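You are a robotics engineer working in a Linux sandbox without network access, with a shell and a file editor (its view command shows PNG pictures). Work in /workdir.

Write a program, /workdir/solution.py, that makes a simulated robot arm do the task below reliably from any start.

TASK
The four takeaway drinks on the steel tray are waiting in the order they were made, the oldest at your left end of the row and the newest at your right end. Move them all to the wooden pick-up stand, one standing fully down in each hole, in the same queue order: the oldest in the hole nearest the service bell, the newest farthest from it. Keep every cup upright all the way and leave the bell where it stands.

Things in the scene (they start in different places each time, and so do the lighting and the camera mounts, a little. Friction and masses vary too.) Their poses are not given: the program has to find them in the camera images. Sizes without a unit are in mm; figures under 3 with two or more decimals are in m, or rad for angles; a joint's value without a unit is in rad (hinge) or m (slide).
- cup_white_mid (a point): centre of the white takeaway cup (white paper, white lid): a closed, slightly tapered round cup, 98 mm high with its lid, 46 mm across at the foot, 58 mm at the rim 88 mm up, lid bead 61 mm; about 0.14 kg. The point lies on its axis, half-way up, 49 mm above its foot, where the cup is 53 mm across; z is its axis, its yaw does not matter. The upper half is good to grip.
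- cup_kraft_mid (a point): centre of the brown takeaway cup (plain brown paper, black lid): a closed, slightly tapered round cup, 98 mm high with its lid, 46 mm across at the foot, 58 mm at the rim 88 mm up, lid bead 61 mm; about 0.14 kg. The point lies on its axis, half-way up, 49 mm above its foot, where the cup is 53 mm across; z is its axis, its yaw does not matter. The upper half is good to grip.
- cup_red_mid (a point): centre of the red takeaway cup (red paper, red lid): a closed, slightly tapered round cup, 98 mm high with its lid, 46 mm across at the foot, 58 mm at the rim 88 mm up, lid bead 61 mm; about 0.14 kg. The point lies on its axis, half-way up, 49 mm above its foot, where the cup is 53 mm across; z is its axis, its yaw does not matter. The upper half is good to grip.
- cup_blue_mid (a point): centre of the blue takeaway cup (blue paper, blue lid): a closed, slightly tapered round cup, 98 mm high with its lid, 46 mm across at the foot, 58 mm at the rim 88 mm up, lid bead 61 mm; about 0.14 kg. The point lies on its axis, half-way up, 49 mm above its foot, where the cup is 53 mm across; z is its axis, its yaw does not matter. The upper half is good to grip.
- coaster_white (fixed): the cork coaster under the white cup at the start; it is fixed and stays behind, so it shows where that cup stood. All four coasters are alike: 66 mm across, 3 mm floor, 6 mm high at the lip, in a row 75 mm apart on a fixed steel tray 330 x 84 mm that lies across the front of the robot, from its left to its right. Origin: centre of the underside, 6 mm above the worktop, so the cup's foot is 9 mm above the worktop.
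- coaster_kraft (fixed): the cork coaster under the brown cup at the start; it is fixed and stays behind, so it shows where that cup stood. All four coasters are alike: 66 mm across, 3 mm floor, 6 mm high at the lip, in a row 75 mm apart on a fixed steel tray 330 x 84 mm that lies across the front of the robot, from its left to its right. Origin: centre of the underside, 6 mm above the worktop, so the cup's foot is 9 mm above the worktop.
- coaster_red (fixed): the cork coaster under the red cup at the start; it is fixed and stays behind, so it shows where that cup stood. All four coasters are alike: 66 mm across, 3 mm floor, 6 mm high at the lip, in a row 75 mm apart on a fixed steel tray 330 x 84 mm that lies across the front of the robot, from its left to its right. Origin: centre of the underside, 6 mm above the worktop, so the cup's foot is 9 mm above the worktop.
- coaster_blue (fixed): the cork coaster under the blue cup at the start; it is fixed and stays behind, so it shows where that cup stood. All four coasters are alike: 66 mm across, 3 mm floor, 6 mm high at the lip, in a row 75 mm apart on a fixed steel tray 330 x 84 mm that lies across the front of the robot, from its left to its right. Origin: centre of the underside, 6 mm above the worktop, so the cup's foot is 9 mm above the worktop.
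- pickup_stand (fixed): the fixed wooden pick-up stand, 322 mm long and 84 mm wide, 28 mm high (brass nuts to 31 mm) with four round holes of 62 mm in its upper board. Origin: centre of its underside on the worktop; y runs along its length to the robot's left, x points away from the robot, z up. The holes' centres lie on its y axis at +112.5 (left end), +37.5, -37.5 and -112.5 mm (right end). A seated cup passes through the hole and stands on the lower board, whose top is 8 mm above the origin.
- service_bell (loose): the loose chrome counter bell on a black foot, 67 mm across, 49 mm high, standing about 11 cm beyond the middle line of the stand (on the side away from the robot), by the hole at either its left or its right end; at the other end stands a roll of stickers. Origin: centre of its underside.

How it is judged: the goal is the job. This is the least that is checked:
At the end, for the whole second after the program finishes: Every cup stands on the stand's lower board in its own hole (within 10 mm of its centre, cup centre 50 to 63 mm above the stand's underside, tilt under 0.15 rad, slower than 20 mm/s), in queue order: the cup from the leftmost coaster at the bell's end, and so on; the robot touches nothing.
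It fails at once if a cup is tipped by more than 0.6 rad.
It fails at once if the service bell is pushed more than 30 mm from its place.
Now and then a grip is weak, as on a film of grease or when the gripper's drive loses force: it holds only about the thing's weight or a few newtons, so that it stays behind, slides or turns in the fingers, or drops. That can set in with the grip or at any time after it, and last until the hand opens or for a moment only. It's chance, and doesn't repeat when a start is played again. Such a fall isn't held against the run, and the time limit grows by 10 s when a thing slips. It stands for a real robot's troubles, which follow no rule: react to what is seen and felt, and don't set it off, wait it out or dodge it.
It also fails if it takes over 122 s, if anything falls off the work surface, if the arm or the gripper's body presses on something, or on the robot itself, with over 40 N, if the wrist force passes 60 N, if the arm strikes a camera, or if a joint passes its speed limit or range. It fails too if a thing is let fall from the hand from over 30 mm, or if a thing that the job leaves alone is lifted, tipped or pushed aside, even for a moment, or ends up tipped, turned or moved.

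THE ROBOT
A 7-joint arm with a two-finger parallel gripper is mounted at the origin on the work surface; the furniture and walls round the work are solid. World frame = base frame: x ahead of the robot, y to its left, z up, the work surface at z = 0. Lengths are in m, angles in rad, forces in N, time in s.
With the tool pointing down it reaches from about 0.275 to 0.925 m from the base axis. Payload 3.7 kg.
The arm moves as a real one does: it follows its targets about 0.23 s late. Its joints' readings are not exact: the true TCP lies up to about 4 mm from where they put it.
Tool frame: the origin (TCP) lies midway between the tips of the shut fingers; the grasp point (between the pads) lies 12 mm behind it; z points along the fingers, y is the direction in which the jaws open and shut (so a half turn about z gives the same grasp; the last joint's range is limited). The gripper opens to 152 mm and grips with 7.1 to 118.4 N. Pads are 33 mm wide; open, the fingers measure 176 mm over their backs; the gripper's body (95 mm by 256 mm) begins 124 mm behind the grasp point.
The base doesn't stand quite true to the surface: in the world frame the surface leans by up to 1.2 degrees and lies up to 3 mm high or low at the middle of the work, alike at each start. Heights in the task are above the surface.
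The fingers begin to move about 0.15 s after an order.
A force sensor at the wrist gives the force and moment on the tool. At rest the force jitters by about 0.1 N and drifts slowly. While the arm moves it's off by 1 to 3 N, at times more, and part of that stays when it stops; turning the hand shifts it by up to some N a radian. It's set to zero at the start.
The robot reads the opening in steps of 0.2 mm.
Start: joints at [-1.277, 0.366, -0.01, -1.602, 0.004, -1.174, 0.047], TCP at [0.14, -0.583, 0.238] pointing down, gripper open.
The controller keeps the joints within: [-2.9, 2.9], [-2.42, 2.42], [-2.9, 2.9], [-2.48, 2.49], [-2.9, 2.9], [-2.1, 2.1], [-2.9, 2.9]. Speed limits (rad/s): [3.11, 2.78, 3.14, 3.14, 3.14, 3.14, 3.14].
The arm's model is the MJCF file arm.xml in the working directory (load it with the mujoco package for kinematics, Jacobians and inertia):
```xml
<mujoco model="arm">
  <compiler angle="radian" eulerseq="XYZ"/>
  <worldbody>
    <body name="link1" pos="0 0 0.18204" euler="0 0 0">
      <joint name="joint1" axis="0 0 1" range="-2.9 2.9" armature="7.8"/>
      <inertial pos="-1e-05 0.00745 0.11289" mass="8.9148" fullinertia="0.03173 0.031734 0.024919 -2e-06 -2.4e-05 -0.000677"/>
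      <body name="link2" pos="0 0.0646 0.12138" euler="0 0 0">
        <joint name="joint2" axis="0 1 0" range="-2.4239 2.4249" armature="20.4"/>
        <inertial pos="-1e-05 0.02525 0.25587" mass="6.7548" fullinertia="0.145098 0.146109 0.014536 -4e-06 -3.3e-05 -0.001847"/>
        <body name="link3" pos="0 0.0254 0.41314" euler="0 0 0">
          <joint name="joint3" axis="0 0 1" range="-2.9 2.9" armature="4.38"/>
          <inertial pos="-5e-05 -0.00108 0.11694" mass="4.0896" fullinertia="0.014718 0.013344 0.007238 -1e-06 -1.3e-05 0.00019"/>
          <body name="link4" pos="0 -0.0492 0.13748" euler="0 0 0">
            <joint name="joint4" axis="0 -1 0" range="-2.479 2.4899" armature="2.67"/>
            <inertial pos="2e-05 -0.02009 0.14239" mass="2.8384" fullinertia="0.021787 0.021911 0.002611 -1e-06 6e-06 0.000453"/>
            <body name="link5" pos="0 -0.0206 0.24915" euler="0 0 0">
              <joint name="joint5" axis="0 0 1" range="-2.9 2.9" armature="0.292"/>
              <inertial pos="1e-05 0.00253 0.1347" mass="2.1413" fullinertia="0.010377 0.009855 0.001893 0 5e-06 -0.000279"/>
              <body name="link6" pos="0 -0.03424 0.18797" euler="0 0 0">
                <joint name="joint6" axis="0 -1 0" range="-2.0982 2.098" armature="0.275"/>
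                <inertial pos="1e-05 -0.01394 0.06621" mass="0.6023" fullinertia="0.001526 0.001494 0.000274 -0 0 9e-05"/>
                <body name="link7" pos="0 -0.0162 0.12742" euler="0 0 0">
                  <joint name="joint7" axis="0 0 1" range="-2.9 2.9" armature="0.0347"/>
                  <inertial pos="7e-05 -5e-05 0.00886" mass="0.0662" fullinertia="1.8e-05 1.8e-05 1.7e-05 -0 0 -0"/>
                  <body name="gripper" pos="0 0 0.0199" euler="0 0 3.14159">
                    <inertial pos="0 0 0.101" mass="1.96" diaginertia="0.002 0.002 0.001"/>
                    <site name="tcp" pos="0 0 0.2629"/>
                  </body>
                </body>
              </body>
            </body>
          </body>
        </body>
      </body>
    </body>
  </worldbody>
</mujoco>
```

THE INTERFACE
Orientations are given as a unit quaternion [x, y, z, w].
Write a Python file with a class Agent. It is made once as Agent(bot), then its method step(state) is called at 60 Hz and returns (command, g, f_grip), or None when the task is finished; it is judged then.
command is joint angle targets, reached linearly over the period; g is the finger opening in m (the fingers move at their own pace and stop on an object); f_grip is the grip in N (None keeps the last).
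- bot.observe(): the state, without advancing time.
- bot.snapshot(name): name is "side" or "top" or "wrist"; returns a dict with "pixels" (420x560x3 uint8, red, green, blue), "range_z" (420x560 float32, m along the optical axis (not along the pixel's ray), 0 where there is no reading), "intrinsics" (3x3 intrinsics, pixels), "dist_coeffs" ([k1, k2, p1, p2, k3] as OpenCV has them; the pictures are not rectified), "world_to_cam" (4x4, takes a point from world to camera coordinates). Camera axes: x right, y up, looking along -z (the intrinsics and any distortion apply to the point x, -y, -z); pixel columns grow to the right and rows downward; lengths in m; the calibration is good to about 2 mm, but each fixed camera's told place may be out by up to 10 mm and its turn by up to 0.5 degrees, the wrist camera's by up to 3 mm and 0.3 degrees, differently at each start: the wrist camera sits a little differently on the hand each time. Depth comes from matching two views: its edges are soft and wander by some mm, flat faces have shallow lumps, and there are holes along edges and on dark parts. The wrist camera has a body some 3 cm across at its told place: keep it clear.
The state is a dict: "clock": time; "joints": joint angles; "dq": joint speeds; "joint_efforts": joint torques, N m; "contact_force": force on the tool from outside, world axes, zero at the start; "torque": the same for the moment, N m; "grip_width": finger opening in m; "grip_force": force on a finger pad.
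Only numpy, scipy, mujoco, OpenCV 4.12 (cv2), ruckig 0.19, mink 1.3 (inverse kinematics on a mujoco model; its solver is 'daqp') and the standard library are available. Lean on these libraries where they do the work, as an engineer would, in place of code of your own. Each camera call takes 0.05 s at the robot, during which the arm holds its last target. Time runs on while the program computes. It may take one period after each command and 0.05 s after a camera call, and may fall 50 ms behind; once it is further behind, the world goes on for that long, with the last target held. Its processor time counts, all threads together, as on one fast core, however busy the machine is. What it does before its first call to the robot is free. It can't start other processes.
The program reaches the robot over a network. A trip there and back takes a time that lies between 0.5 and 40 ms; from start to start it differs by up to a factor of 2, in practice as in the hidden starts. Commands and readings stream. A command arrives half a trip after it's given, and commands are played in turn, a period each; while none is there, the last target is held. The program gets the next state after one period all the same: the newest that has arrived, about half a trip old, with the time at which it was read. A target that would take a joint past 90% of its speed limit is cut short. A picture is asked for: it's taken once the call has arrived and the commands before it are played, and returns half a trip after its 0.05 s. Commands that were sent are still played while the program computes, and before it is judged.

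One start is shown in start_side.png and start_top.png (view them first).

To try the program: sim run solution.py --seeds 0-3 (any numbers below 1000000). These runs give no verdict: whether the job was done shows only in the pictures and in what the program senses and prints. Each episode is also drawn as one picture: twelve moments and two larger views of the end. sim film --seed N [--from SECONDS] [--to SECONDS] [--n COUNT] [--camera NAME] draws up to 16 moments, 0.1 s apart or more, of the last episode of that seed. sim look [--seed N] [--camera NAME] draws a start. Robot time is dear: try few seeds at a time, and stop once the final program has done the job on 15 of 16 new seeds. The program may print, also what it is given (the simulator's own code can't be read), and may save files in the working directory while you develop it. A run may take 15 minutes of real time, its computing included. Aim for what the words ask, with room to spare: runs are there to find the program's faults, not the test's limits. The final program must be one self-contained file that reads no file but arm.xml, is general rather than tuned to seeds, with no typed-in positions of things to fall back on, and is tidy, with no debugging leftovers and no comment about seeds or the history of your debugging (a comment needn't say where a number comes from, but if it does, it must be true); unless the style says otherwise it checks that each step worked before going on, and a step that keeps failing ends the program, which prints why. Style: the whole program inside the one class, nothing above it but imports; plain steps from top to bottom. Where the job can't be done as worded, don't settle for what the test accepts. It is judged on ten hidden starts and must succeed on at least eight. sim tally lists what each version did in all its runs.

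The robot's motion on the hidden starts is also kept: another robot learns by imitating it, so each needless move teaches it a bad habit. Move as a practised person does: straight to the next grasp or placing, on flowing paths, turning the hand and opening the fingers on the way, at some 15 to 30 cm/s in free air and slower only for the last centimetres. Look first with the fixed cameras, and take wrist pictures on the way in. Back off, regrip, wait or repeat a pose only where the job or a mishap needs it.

View /workdir/start_side.png

View /workdir/start_top.png

```bash
cd /workdir; ls -la; sim --help; sim run --help; sim look --help; sim film --help; nproc; python -c "import matplotlib"
```

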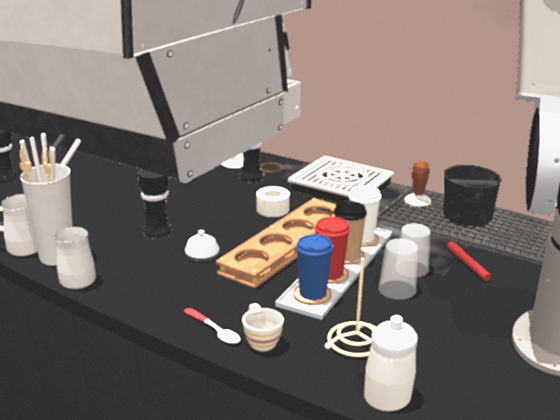

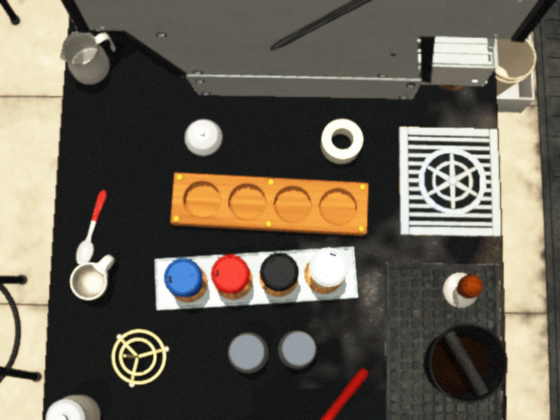

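```text
total 736
drwxr-xr-x  3 agent agent   4096 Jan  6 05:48 .
drwxr-xr-x 23 root  root    4096 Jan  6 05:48 ..
-rw-r--r--  1 agent agent   2421 Jan  1  1970 arm.xml
drwxr-xr-x  2 agent agent   4096 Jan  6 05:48 pics
-rw-r--r--  1 agent agent 349944 Jan  1  1970 start_side.png
-rw-r--r--  1 agent agent 382500 Jan  1  1970 start_top.png
usage: sim [-h] {run,look,film,tally} ...

positional arguments:
  {run,look,film,tally}

options:
  -h, --help            show this help message and exit
usage: sim run [-h] [--seeds SEEDS] [--film] program

positional arguments:
  program

options:
  -h, --help     show this help message and exit
  --seeds SEEDS
  --film
usage: sim look [-h] [--seed SEED] [--camera CAMERA]

options:
  -h, --help       show this help message and exit
  --seed SEED
  --camera CAMERA
usage: sim film [-h] [--seed SEED] [--from START] [--to STOP] [--n N]
                [--camera CAMERA]

options:
  -h, --help       show this help message and exit
  --seed SEED
  --from START
  --to STOP
  --n N
  --camera CAMERA
4
Traceback (most recent call last):
  File "<string>", line 1, in <module>
    import matplotlib
ModuleNotFoundError: No module named 'matplotlib'
```

```bash
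cd /workdir; mkdir -p data; cat > probe.py <<'E'
import numpy as np, pickle, os, time
class Agent:
    def __init__(s,bot):
        s.bot=bot
    def step(s,st):
        d={n:s.bot.snapshot(n) for n in ('side','top','wrist')}
        d['top2']=s.bot.snapshot('top')
        d['st']=st
        k=len(os.listdir('data'))
        pickle.dump(d,open(f'data/p{k}_{int(time.time()*1000)%100000}.pkl','wb'))
        np.set_printoptions(precision=4,suppress=True)
        print(k,st)
        for n in ('side','top','wrist'):
            print(n,d[n]['intrinsics'].ravel(),d[n]['dist_coeffs'],np.linalg.inv(d[n]['world_to_cam']), list(d[n].keys()))
        return None
E
sim run probe.py --seeds 0-5; ls data pics
```

```text
seed 0: ran (1.51 s)
  peaks (forces smoothed over 0.04 s; joint_speed as a share of its limit): {'wrist_N': 0.02, 'joint_speed': 0.0}
  printed:
    0 {'clock': 0.0, 'joints': array([-1.2772,  0.3668, -0.01  , -1.6026,  0.004 , -1.1737,  0.0468]), 'dq': array([-0.0024, -0.0009, -0.0021,  0.0001,  0.0014,  0.0036,  0.0001]), 'joint_efforts': array([ -0.386 , -49.2297,  -2.4797,  21.339 ,  -1.1696,   0.0059,
             0.0197]), 'contact_force': array([0., 0., 0.]), 'torque': array([-0.0045, -0.0029, -0.0067]), 'grip_force': 0.0, 'grip_width': 0.15248099999999998}
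    side [716.3955   0.     284.6893   0.     716.3955 210.0418   0.       0.
       1.    ] [-0.3699  0.      0.      0.      0.    ] [[-0.8455  0.2154 -0.4886 -0.1032]
     [-0.5336 -0.3754  0.7579  0.965 ]
     [-0.0202  0.9015  0.4323  0.6371]
     [ 0.      0.      0.      1.    ]] ['pixels', 'range_z', 'intrinsics', 'dist_coeffs', 'world_to_cam']
    top [829.5548   0.     270.5769   0.     829.5548 204.0731   0.       0.
       1.    ] [-0.1452  0.      0.      0.      0.    ] [[-0.0003  0.9801 -0.1984  0.3093]
     [-1.     -0.0014 -0.0057 -0.0262]
     [-0.0059  0.1984  0.9801  1.3583]
     [ 0.      0.      0.      1.    ]] ['pixels', 'range_z', 'intrinsics', 'dist_coeffs', 'world_to_cam']
    wrist [435.9289   0.     278.9228   0.     435.9289 208.3824   0.       0.
       1.    ] [-0.1205  0.      0.      0.      0.    ] [[-0.9726  0.2266  0.0529  0.1752]
     [-0.2327 -0.9471 -0.221  -0.6596]
     [ 0.     -0.2273  0.9738  0.48  ]
     [ 0.      0.      0.      1.    ]] ['pixels', 'range_z', 'intrinsics', 'dist_coeffs', 'world_to_cam']
seed 1: ran (1.51 s)
  peaks (forces smoothed over 0.04 s; joint_speed as a share of its limit): {'wrist_N': 0.02, 'joint_speed': 0.0}
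  printed:
    3 {'clock': 0.0, 'joints': array([-1.2772,  0.3669, -0.01  , -1.6026,  0.004 , -1.1737,  0.0468]), 'dq': array([-0.0021, -0.    ,  0.0026,  0.0022,  0.0017,  0.0018,  0.0008]), 'joint_efforts': array([ -0.3832, -49.2083,  -2.4694,  21.3645,  -1.1506,   0.0141,
             0.0194]), 'contact_force': array([0., 0., 0.]), 'torque': array([ 0.0066, -0.0152,  0.0045]), 'grip_force': 0.0, 'grip_width': 0.15248099999999998}
    side [716.3955   0.     284.6893   0.     716.3955 210.0418   0.       0.
       1.    ] [-0.3699  0.      0.      0.      0.    ] [[-0.8554  0.223  -0.4674 -0.0856]
     [-0.5177 -0.3904  0.7613  0.9694]
     [-0.0128  0.8932  0.4494  0.6609]
     [ 0.      0.      0.      1.    ]] ['pixels', 'range_z', 'intrinsics', 'dist_coeffs', 'world_to_cam']
    top [829.5548   0.     270.5769   0.     829.5548 204.0731   0.       0.
       1.    ] [-0.1452  0.      0.      0.      0.    ] [[-0.0189  0.9844 -0.1747  0.3042]
     [-0.9998 -0.0199 -0.0038 -0.0353]
     [-0.0072  0.1746  0.9846  1.3505]
     [ 0.      0.      0.      1.    ]] ['pixels', 'range_z', 'intrinsics', 'dist_coeffs', 'world_to_cam']
    wrist [435.9289   0.     278.9228   0.     435.9289 208.3824   0.       0.
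       1.    ] [-0.1205  0.      0.      0.      0.    ] [[-0.9726  0.2266  0.0529  0.1752]
     [-0.2327 -0.9471 -0.221  -0.6596]
     [ 0.     -0.2273  0.9738  0.48  ]
     [ 0.      0.      0.      1.    ]] ['pixels', 'range_z', 'intrinsics', 'dist_coeffs', 'world_to_cam']
seed 2: ran (1.51 s)
  peaks (forces smoothed over 0.04 s; joint_speed as a share of its limit): {'wrist_N': 0.02, 'joint_speed': 0.0}
  printed:
    1 {'clock': 0.0, 'joints': array([-1.2772,  0.3669, -0.01  , -1.6026,  0.004 , -1.1737,  0.0468]), 'dq': array([ 0.0015,  0.0009,  0.0014, -0.0017,  0.0014,  0.0005,  0.0001]), 'joint_efforts': array([ -0.3864, -49.2279,  -2.5015,  21.3387,  -1.1638,   0.0073,
            -0.0034]), 'contact_force': array([0., 0., 0.]), 'torque': array([ 0.0017,  0.0087, -0.0047]), 'grip_force': 0.0, 'grip_width': 0.15248099999999998}
    side [716.3955   0.     284.6893   0.     716.3955 210.0418   0.       0.
       1.    ] [-0.3699  0.      0.      0.      0.    ] [[-0.8408  0.2124 -0.4979 -0.0794]
     [-0.5402 -0.3874  0.7471  0.9669]
     [-0.0342  0.8971  0.4405  0.6567]
     [ 0.      0.      0.      1.    ]] ['pixels', 'range_z', 'intrinsics', 'dist_coeffs', 'world_to_cam']
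    top [829.5548   0.     270.5769   0.     829.5548 204.0731   0.       0.
       1.    ] [-0.1452  0.      0.      0.      0.    ] [[-0.0295  0.9802 -0.1956  0.2938]
     [-0.9994 -0.0324 -0.0114 -0.045 ]
     [-0.0175  0.1951  0.9806  1.3838]
     [ 0.      0.      0.      1.    ]] ['pixels', 'range_z', 'intrinsics', 'dist_coeffs', 'world_to_cam']
    wrist [435.9289   0.     278.9228   0.     435.9289 208.3824   0.       0.
       1.    ] [-0.1205  0.      0.      0.      0.    ] [[-0.9726  0.2266  0.0529  0.1752]
     [-0.2327 -0.9471 -0.221  -0.6596]
     [ 0.     -0.2273  0.9738  0.48  ]
     [ 0.      0.      0.      1.    ]] ['pixels', 'range_z', 'intrinsics', 'dist_coeffs', 'world_to_cam']
seed 3: ran (1.51 s)
  peaks (forces smoothed over 0.04 s; joint_speed as a share of its limit): {'wrist_N': 0.02, 'joint_speed': 0.0}
  printed:
    2 {'clock': 0.0, 'joints': array([-1.2772,  0.3669, -0.01  , -1.6026,  0.004 , -1.1737,  0.0468]), 'dq': array([ 0.0002,  0.0014, -0.0005, -0.0011,  0.0002, -0.0015, -0.0002]), 'joint_efforts': array([ -0.3647, -49.2188,  -2.4903,  21.3192,  -1.1643,   0.0197,
             0.0239]), 'contact_force': array([0., 0., 0.]), 'torque': array([-0.0044, -0.0061, -0.0094]), 'grip_force': 0.0, 'grip_width': 0.15248099999999998}
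    side [716.3955   0.     284.6893   0.     716.3955 210.0418   0.       0.
       1.    ] [-0.3699  0.      0.      0.      0.    ] [[-0.8244  0.2649 -0.5001 -0.1037]
     [-0.5656 -0.3541  0.7448  0.9662]
     [ 0.0201  0.8969  0.4418  0.654 ]
     [ 0.      0.      0.      1.    ]] ['pixels', 'range_z', 'intrinsics', 'dist_coeffs', 'world_to_cam']
    top [829.5548   0.     270.5769   0.     829.5548 204.0731   0.       0.
       1.    ] [-0.1452  0.      0.      0.      0.    ] [[-0.0121  0.9833 -0.1815  0.3086]
     [-0.9999 -0.0139 -0.0084 -0.0451]
     [-0.0108  0.1814  0.9833  1.3779]
     [ 0.      0.      0.      1.    ]] ['pixels', 'range_z', 'intrinsics', 'dist_coeffs', 'world_to_cam']
    wrist [435.9289   0.     278.9228   0.     435.9289 208.3824   0.       0.
       1.    ] [-0.1205  0.      0.      0.      0.    ] [[-0.9726  0.2266  0.0529  0.1752]
     [-0.2327 -0.9471 -0.221  -0.6597]
     [ 0.     -0.2273  0.9738  0.48  ]
     [ 0.      0.      0.      1.    ]] ['pixels', 'range_z', 'intrinsics', 'dist_coeffs', 'world_to_cam']
seed 4: ran (1.51 s)
  peaks (forces smoothed over 0.04 s; joint_speed as a share of its limit): {'wrist_N': 0.02, 'joint_speed': 0.0}
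  printed:
    5 {'clock': 0.0, 'joints': array([-1.2772,  0.3669, -0.01  , -1.6026,  0.004 , -1.1737,  0.0468]), 'dq': array([-0.0007, -0.001 , -0.0012,  0.0007,  0.0012, -0.0005, -0.0002]), 'joint_efforts': array([ -0.3787, -49.2453,  -2.4981,  21.3427,  -1.1741,   0.0355,
            -0.0086]), 'contact_force': array([0., 0., 0.]), 'torque': array([ 0.0174, -0.0125,  0.0187]), 'grip_force': 0.0, 'grip_width': 0.15248099999999998}
    side [716.3955   0.     284.6893   0.     716.3955 210.0418   0.       0.
       1.    ] [-0.3699  0.      0.      0.      0.    ] [[-0.8329  0.2533 -0.4921 -0.0967]
     [-0.5532 -0.3545  0.7539  0.9693]
     [ 0.0165  0.9001  0.4353  0.6615]
     [ 0.      0.      0.      1.    ]] ['pixels', 'range_z', 'intrinsics', 'dist_coeffs', 'world_to_cam']
    top [829.5548   0.     270.5769   0.     829.5548 204.0731   0.       0.
       1.    ] [-0.1452  0.      0.      0.      0.    ] [[-0.0775  0.9767 -0.2001  0.3072]
     [-0.9969 -0.0788  0.0013 -0.0376]
     [-0.0145  0.1996  0.9798  1.3454]
     [ 0.      0.      0.      1.    ]] ['pixels', 'range_z', 'intrinsics', 'dist_coeffs', 'world_to_cam']
    wrist [435.9289   0.     278.9228   0.     435.9289 208.3824   0.       0.
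       1.    ] [-0.1205  0.      0.      0.      0.    ] [[-0.9726  0.2266  0.0529  0.1752]
     [-0.2327 -0.9471 -0.221  -0.6596]
     [ 0.     -0.2273  0.9738  0.48  ]
     [ 0.      0.      0.      1.    ]] ['pixels', 'range_z', 'intrinsics', 'dist_coeffs', 'world_to_cam']
seed 5: ran (1.51 s)
  peaks (forces smoothed over 0.04 s; joint_speed as a share of its limit): {'wrist_N': 0.02, 'joint_speed': 0.0}
  printed:
    4 {'clock': 0.0, 'joints': array([-1.2772,  0.3668, -0.01  , -1.6026,  0.004 , -1.1737,  0.0468]), 'dq': array([-0.0012, -0.0021,  0.0007,  0.0001,  0.0013, -0.0031, -0.0016]), 'joint_efforts': array([ -0.3698, -49.2505,  -2.4785,  21.3093,  -1.1779,   0.002 ,
             0.0285]), 'contact_force': array([0., 0., 0.]), 'torque': array([-0.0015,  0.0039,  0.0063]), 'grip_force': 0.0, 'grip_width': 0.15248099999999998}
    side [716.3955   0.     284.6893   0.     716.3955 210.0418   0.       0.
       1.    ] [-0.3699  0.      0.      0.      0.    ] [[-0.8484  0.2159 -0.4834 -0.0768]
     [-0.5285 -0.3966  0.7506  0.9589]
     [-0.0297  0.8923  0.4505  0.649 ]
     [ 0.      0.      0.      1.    ]] ['pixels', 'range_z', 'intrinsics', 'dist_coeffs', 'world_to_cam']
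    top [829.5548   0.     270.5769   0.     829.5548 204.0731   0.       0.
       1.    ] [-0.1452  0.      0.      0.      0.    ] [[-0.0403  0.9777 -0.2063  0.2828]
     [-0.9991 -0.0418 -0.0029 -0.0384]
     [-0.0115  0.206   0.9785  1.3765]
     [ 0.      0.      0.      1.    ]] ['pixels', 'range_z', 'intrinsics', 'dist_coeffs', 'world_to_cam']
    wrist [435.9289   0.     278.9228   0.     435.9289 208.3824   0.       0.
       1.    ] [-0.1205  0.      0.      0.      0.    ] [[-0.9726  0.2266  0.0529  0.1752]
     [-0.2327 -0.9471 -0.221  -0.6596]
     [ 0.     -0.2273  0.9738  0.48  ]
     [ 0.      0.      0.      1.    ]] ['pixels', 'range_z', 'intrinsics', 'dist_coeffs', 'world_to_cam']
6 run
data:
p0_51731.pkl
p1_51761.pkl
p2_51768.pkl
p3_51897.pkl
p4_56206.pkl
p5_56330.pkl

pics:
```

```bash
cd /workdir; cat > v.py <<'E'
import numpy as np,cv2,pickle,glob
D=[pickle.load(open(f,'rb')) for f in sorted(glob.glob('data/p*.pkl'))]
def cloud(s):
    H,W=s['range_z'].shape
    u,v=np.meshgrid(np.arange(W),np.arange(H))
    n=cv2.undistortPointsIter(np.stack([u,v],-1).reshape(-1,1,2).astype(np.float64),s['intrinsics'],np.array(s['dist_coeffs']),None,None,(3,30,1e-9)).reshape(H,W,2)
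    z=s['range_z']
    P=np.stack([n[...,0]*z,-n[...,1]*z,-z],-1)
    T=np.linalg.inv(s['world_to_cam'])
    return P@T[:3,:3].T+T[:3,3]
def hm(s,lo=-.02,hi=.15):
    P=cloud(s); h=cv2.applyColorMap(np.clip((P[...,2]-lo)/(hi-lo)*255,0,255).astype(np.uint8),cv2.COLORMAP_TURBO); h[s['range_z']==0]=0
    return h
if __name__=='__main__':
    cv2.imwrite('a.png',np.vstack([np.hstack([d['top']['pixels'][...,::-1] for d in D[i:i+3]]) for i in (0,3)]))
    cv2.imwrite('b.png',np.vstack([np.hstack([d['side']['pixels'][...,::-1] for d in D[i:i+3]]) for i in (0,3)]))
    d=D[0]
    cv2.imwrite('c.png',np.vstack([np.hstack([d[n]['pixels'][...,::-1] for n in ('top','side','wrist')]),np.hstack([hm(d[n]) for n in ('top','side','wrist')]),np.hstack([hm(d[n],0,.8) for n in ('top','side','wrist')])]))
E
python v.py
```

View /workdir/a.png

View /workdir/b.png

View /workdir/c.png

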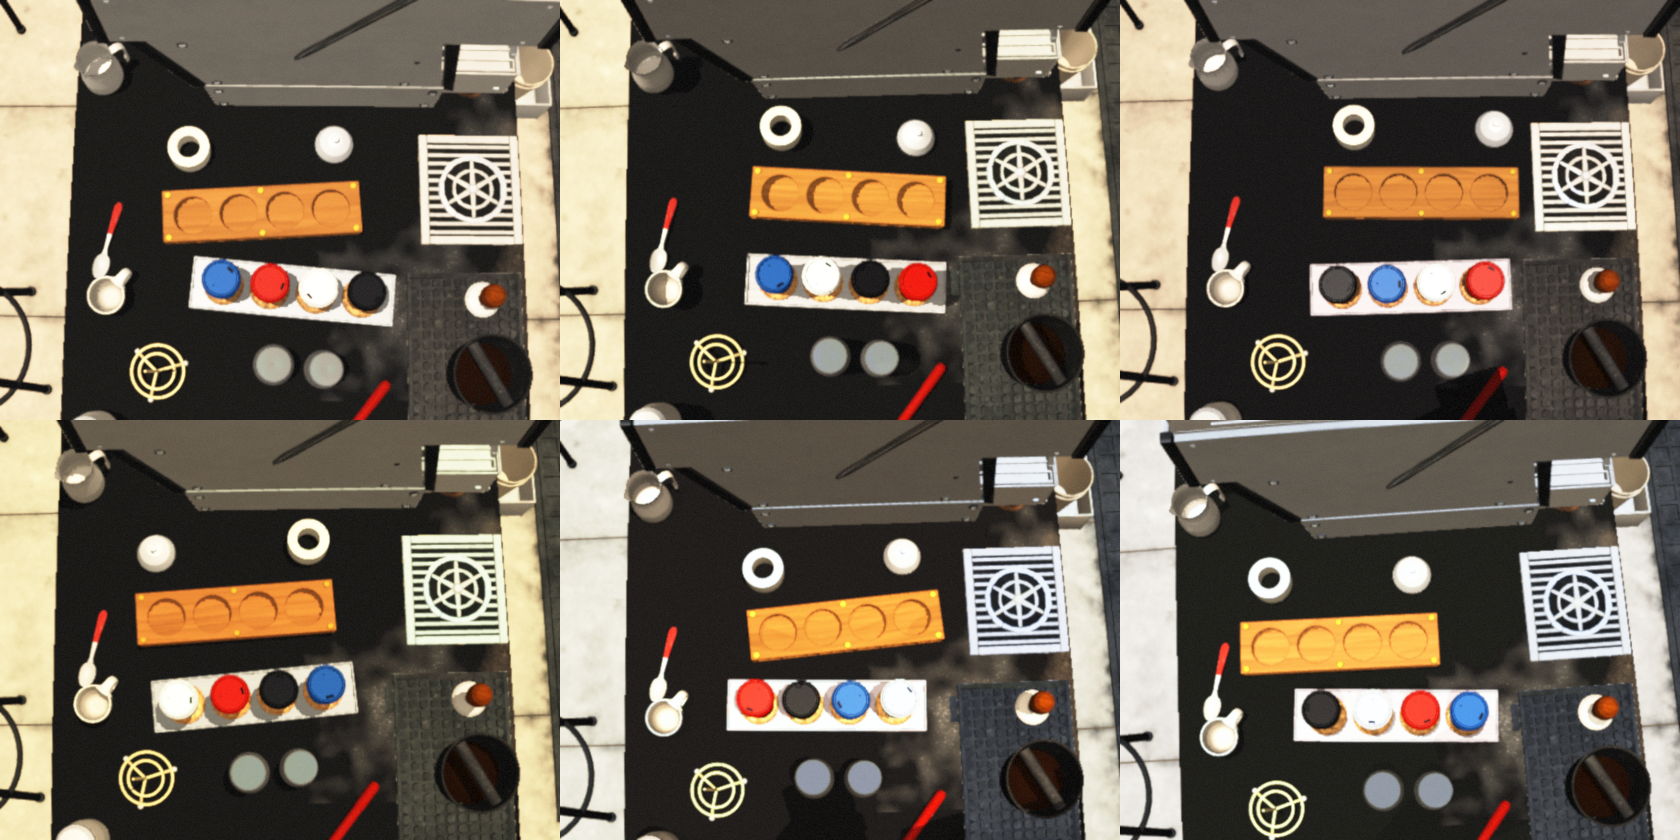

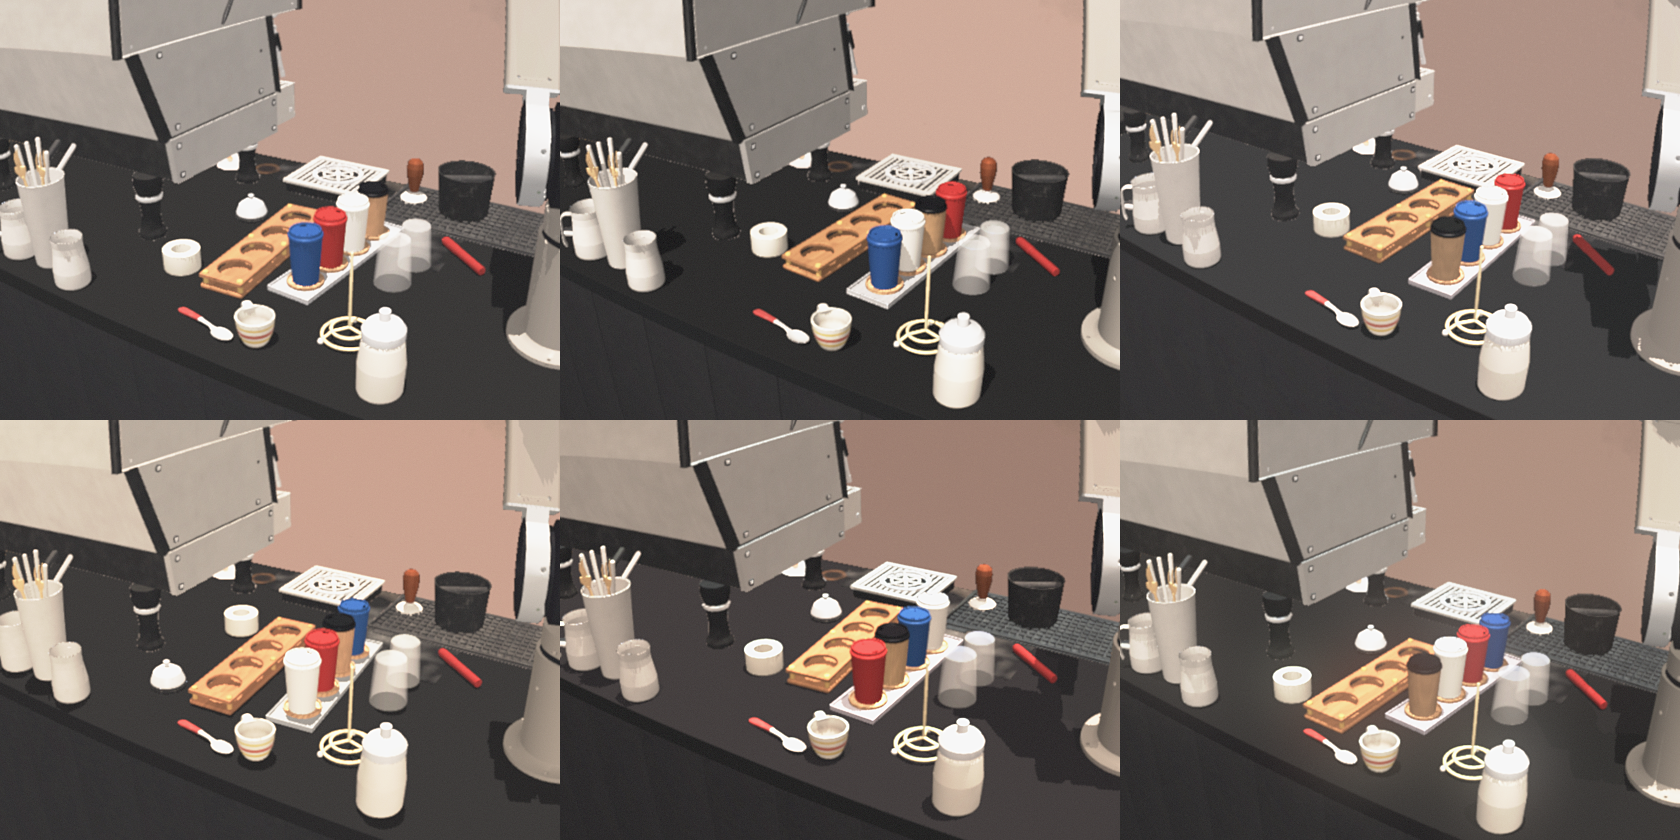

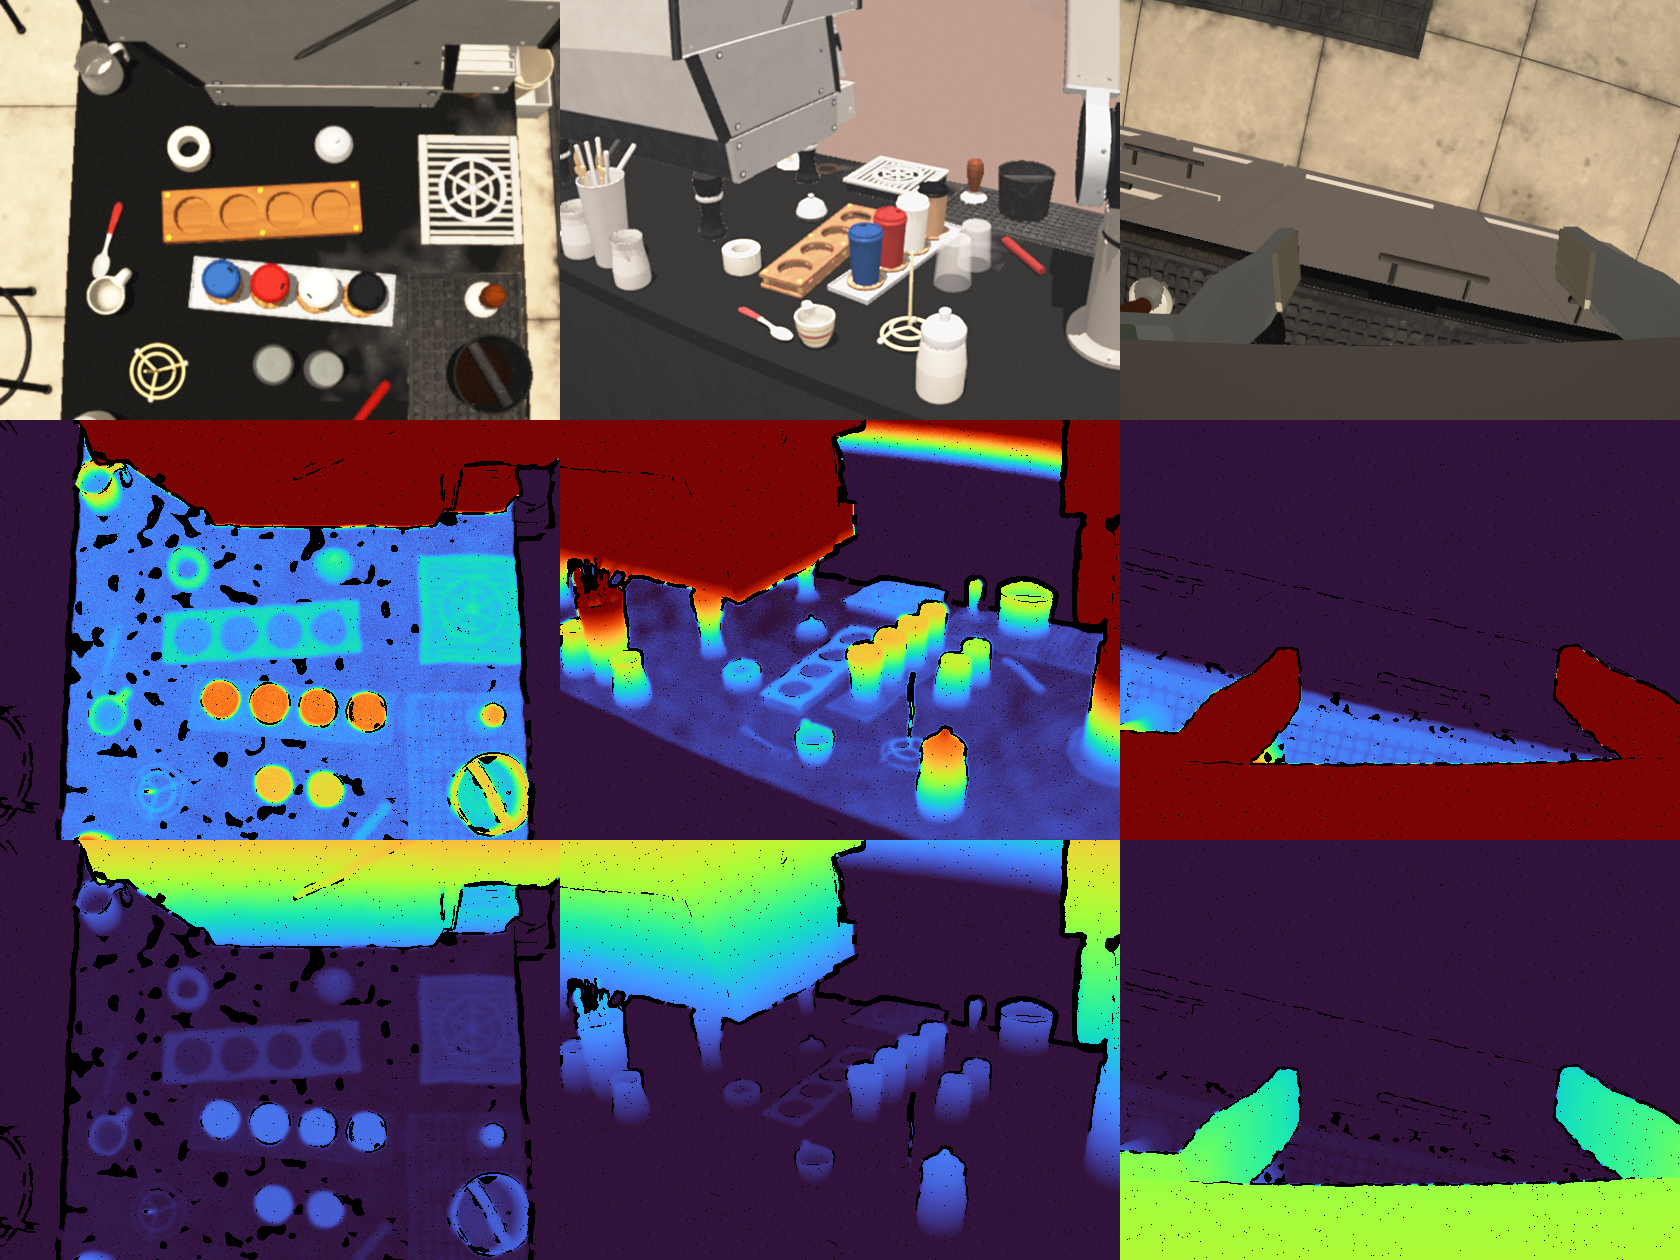

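```bash
cd /workdir; cat > v2.py <<'E'
from v import *
np.set_printoptions(precision=3,suppress=True,linewidth=200)
ims=[]
for d in D[:6]:
    im=np.zeros((500,500,3),np.uint8)
    s=d['top'];P=cloud(s)[s['range_z']>0];C=s['pixels'][s['range_z']>0][:,::-1]
    o=np.argsort(P[:,2]);P=P[o];C=C[o]
    r=((1.1-P[:,0])/.002).astype(int);c=((.5-P[:,1])/.002).astype(int);k=(r>=0)&(r<500)&(c>=0)&(c<500)&(P[:,2]>-.05)
    im[r[k],c[k]]=C[k]
    for i in range(0,500,50):
        im[i,:]=(0,160,0);im[:,i]=(0,160,0);cv2.putText(im,f'{1.1-i*.002:.1f}',(0,i),0,.4,(0,255,255));cv2.putText(im,f'{.5-i*.002:.1f}',(i,495),0,.4,(0,255,255))
    ims.append(im)
    m=P[(np.abs(P[:,1])<.2)&(P[:,0]>.6)]
    print([ (z,round(np.percentile(m[(m[:,2]>z)&(m[:,2]<z+.05),0],1),3)) for z in np.arange(.1,.6,.05).round(2) if ((m[:,2]>z)&(m[:,2]<z+.05)).sum()>10])
cv2.imwrite('a.png',np.vstack([np.hstack(ims[:3]),np.hstack(ims[3:])]))
import mujoco
m=mujoco.MjModel.from_xml_path('arm.xml');dd=mujoco.MjData(m);dd.qpos[:]=D[0]['st']['joints'];mujoco.mj_forward(m,dd)
T=np.eye(4);T[:3,:3]=dd.site_xmat[0].reshape(3,3);T[:3,3]=dd.site_xpos[0];print(T);print(np.linalg.inv(T)@np.linalg.inv(D[0]['wrist']['world_to_cam']));print(dd.xpos)
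P=cloud(D[0]['wrist']);Pt=(P-T[:3,3])@T[:3,:3]
for z in np.arange(-.14,.01,.01):
    k=(Pt[...,2]>z)&(Pt[...,2]<z+.01)&(D[0]['wrist']['range_z']>0)&(Pt[...,1]>0.03)
    if k.sum()>5: print(round(z,2),np.percentile(Pt[k][:,:2],[1,99],axis=0).T.ravel())
E
python v2.py
```

View /workdir/a.png

```text
[(np.float64(0.1), np.float64(0.71)), (np.float64(0.15), np.float64(0.707)), (np.float64(0.2), np.float64(0.708)), (np.float64(0.25), np.float64(0.707)), (np.float64(0.3), np.float64(0.707)), (np.float64(0.35), np.float64(0.704)), (np.float64(0.4), np.float64(0.683)), (np.float64(0.45), np.float64(0.683)), (np.float64(0.5), np.float64(0.691))]
[(np.float64(0.1), np.float64(0.714)), (np.float64(0.15), np.float64(0.71)), (np.float64(0.2), np.float64(0.709)), (np.float64(0.25), np.float64(0.709)), (np.float64(0.3), np.float64(0.707)), (np.float64(0.35), np.float64(0.7)), (np.float64(0.4), np.float64(0.682)), (np.float64(0.45), np.float64(0.685)), (np.float64(0.5), np.float64(0.689))]
[(np.float64(0.1), np.float64(0.706)), (np.float64(0.15), np.float64(0.703)), (np.float64(0.2), np.float64(0.703)), (np.float64(0.25), np.float64(0.703)), (np.float64(0.3), np.float64(0.703)), (np.float64(0.35), np.float64(0.7)), (np.float64(0.4), np.float64(0.68)), (np.float64(0.45), np.float64(0.682)), (np.float64(0.5), np.float64(0.689))]
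[(np.float64(0.1), np.float64(0.696)), (np.float64(0.15), np.float64(0.695)), (np.float64(0.2), np.float64(0.695)), (np.float64(0.25), np.float64(0.694)), (np.float64(0.3), np.float64(0.694)), (np.float64(0.35), np.float64(0.686)), (np.float64(0.4), np.float64(0.669)), (np.float64(0.45), np.float64(0.672)), (np.float64(0.5), np.float64(0.678))]
[(np.float64(0.1), np.float64(0.703)), (np.float64(0.15), np.float64(0.702)), (np.float64(0.2), np.float64(0.703)), (np.float64(0.25), np.float64(0.702)), (np.float64(0.3), np.float64(0.7)), (np.float64(0.35), np.float64(0.688)), (np.float64(0.4), np.float64(0.675)), (np.float64(0.45), np.float64(0.68)), (np.float64(0.5), np.float64(0.685))]
[(np.float64(0.1), np.float64(0.695)), (np.float64(0.15), np.float64(0.694)), (np.float64(0.2), np.float64(0.695)), (np.float64(0.25), np.float64(0.695)), (np.float64(0.3), np.float64(0.695)), (np.float64(0.35), np.float64(0.681)), (np.float64(0.4), np.float64(0.67)), (np.float64(0.45), np.float64(0.674)), (np.float64(0.5), np.float64(0.681))]
[[ 0.234 -0.972 -0.     0.14 ]
 [-0.972 -0.234  0.002 -0.583]
 [-0.002 -0.    -1.     0.238]
 [ 0.     0.     0.     1.   ]]
[[-0.001  0.974  0.226  0.082]
 [ 1.     0.001  0.    -0.016]
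 [-0.     0.226 -0.974 -0.242]
 [ 0.     0.     0.     1.   ]]
[[ 0.     0.     0.   ]
 [ 0.     0.     0.182]
 [ 0.062  0.019  0.303]
 [ 0.129 -0.116  0.689]
 [ 0.096 -0.177  0.818]
 [ 0.14  -0.403  0.721]
 [ 0.156 -0.579  0.648]
 [ 0.14  -0.583  0.521]
 [ 0.14  -0.583  0.501]]
-0.14 [0.016 0.022 0.032 0.067]
-0.13 [0.012 0.016 0.037 0.073]
-0.12 [0.005 0.01  0.048 0.084]
-0.11 [0.001 0.016 0.075 0.087]
-0.1 [-0.005  0.016  0.084  0.093]
-0.09 [-0.011  0.016  0.083  0.095]
-0.08 [-0.015  0.016  0.083  0.097]
-0.07 [-0.017  0.016  0.081  0.093]
-0.06 [-0.021  0.016  0.08   0.096]
-0.05 [-0.019  0.016  0.077  0.094]
-0.04 [-0.021  0.016  0.077  0.101]
-0.03 [-0.022  0.016  0.077  0.1  ]
-0.02 [-0.018  0.017  0.076  0.106]
-0.01 [-0.033  0.017  0.076  0.11 ]
0.0 [-0.047  0.013  0.079  0.109]
0.01 [-0.046  0.012  0.083  0.109]
```

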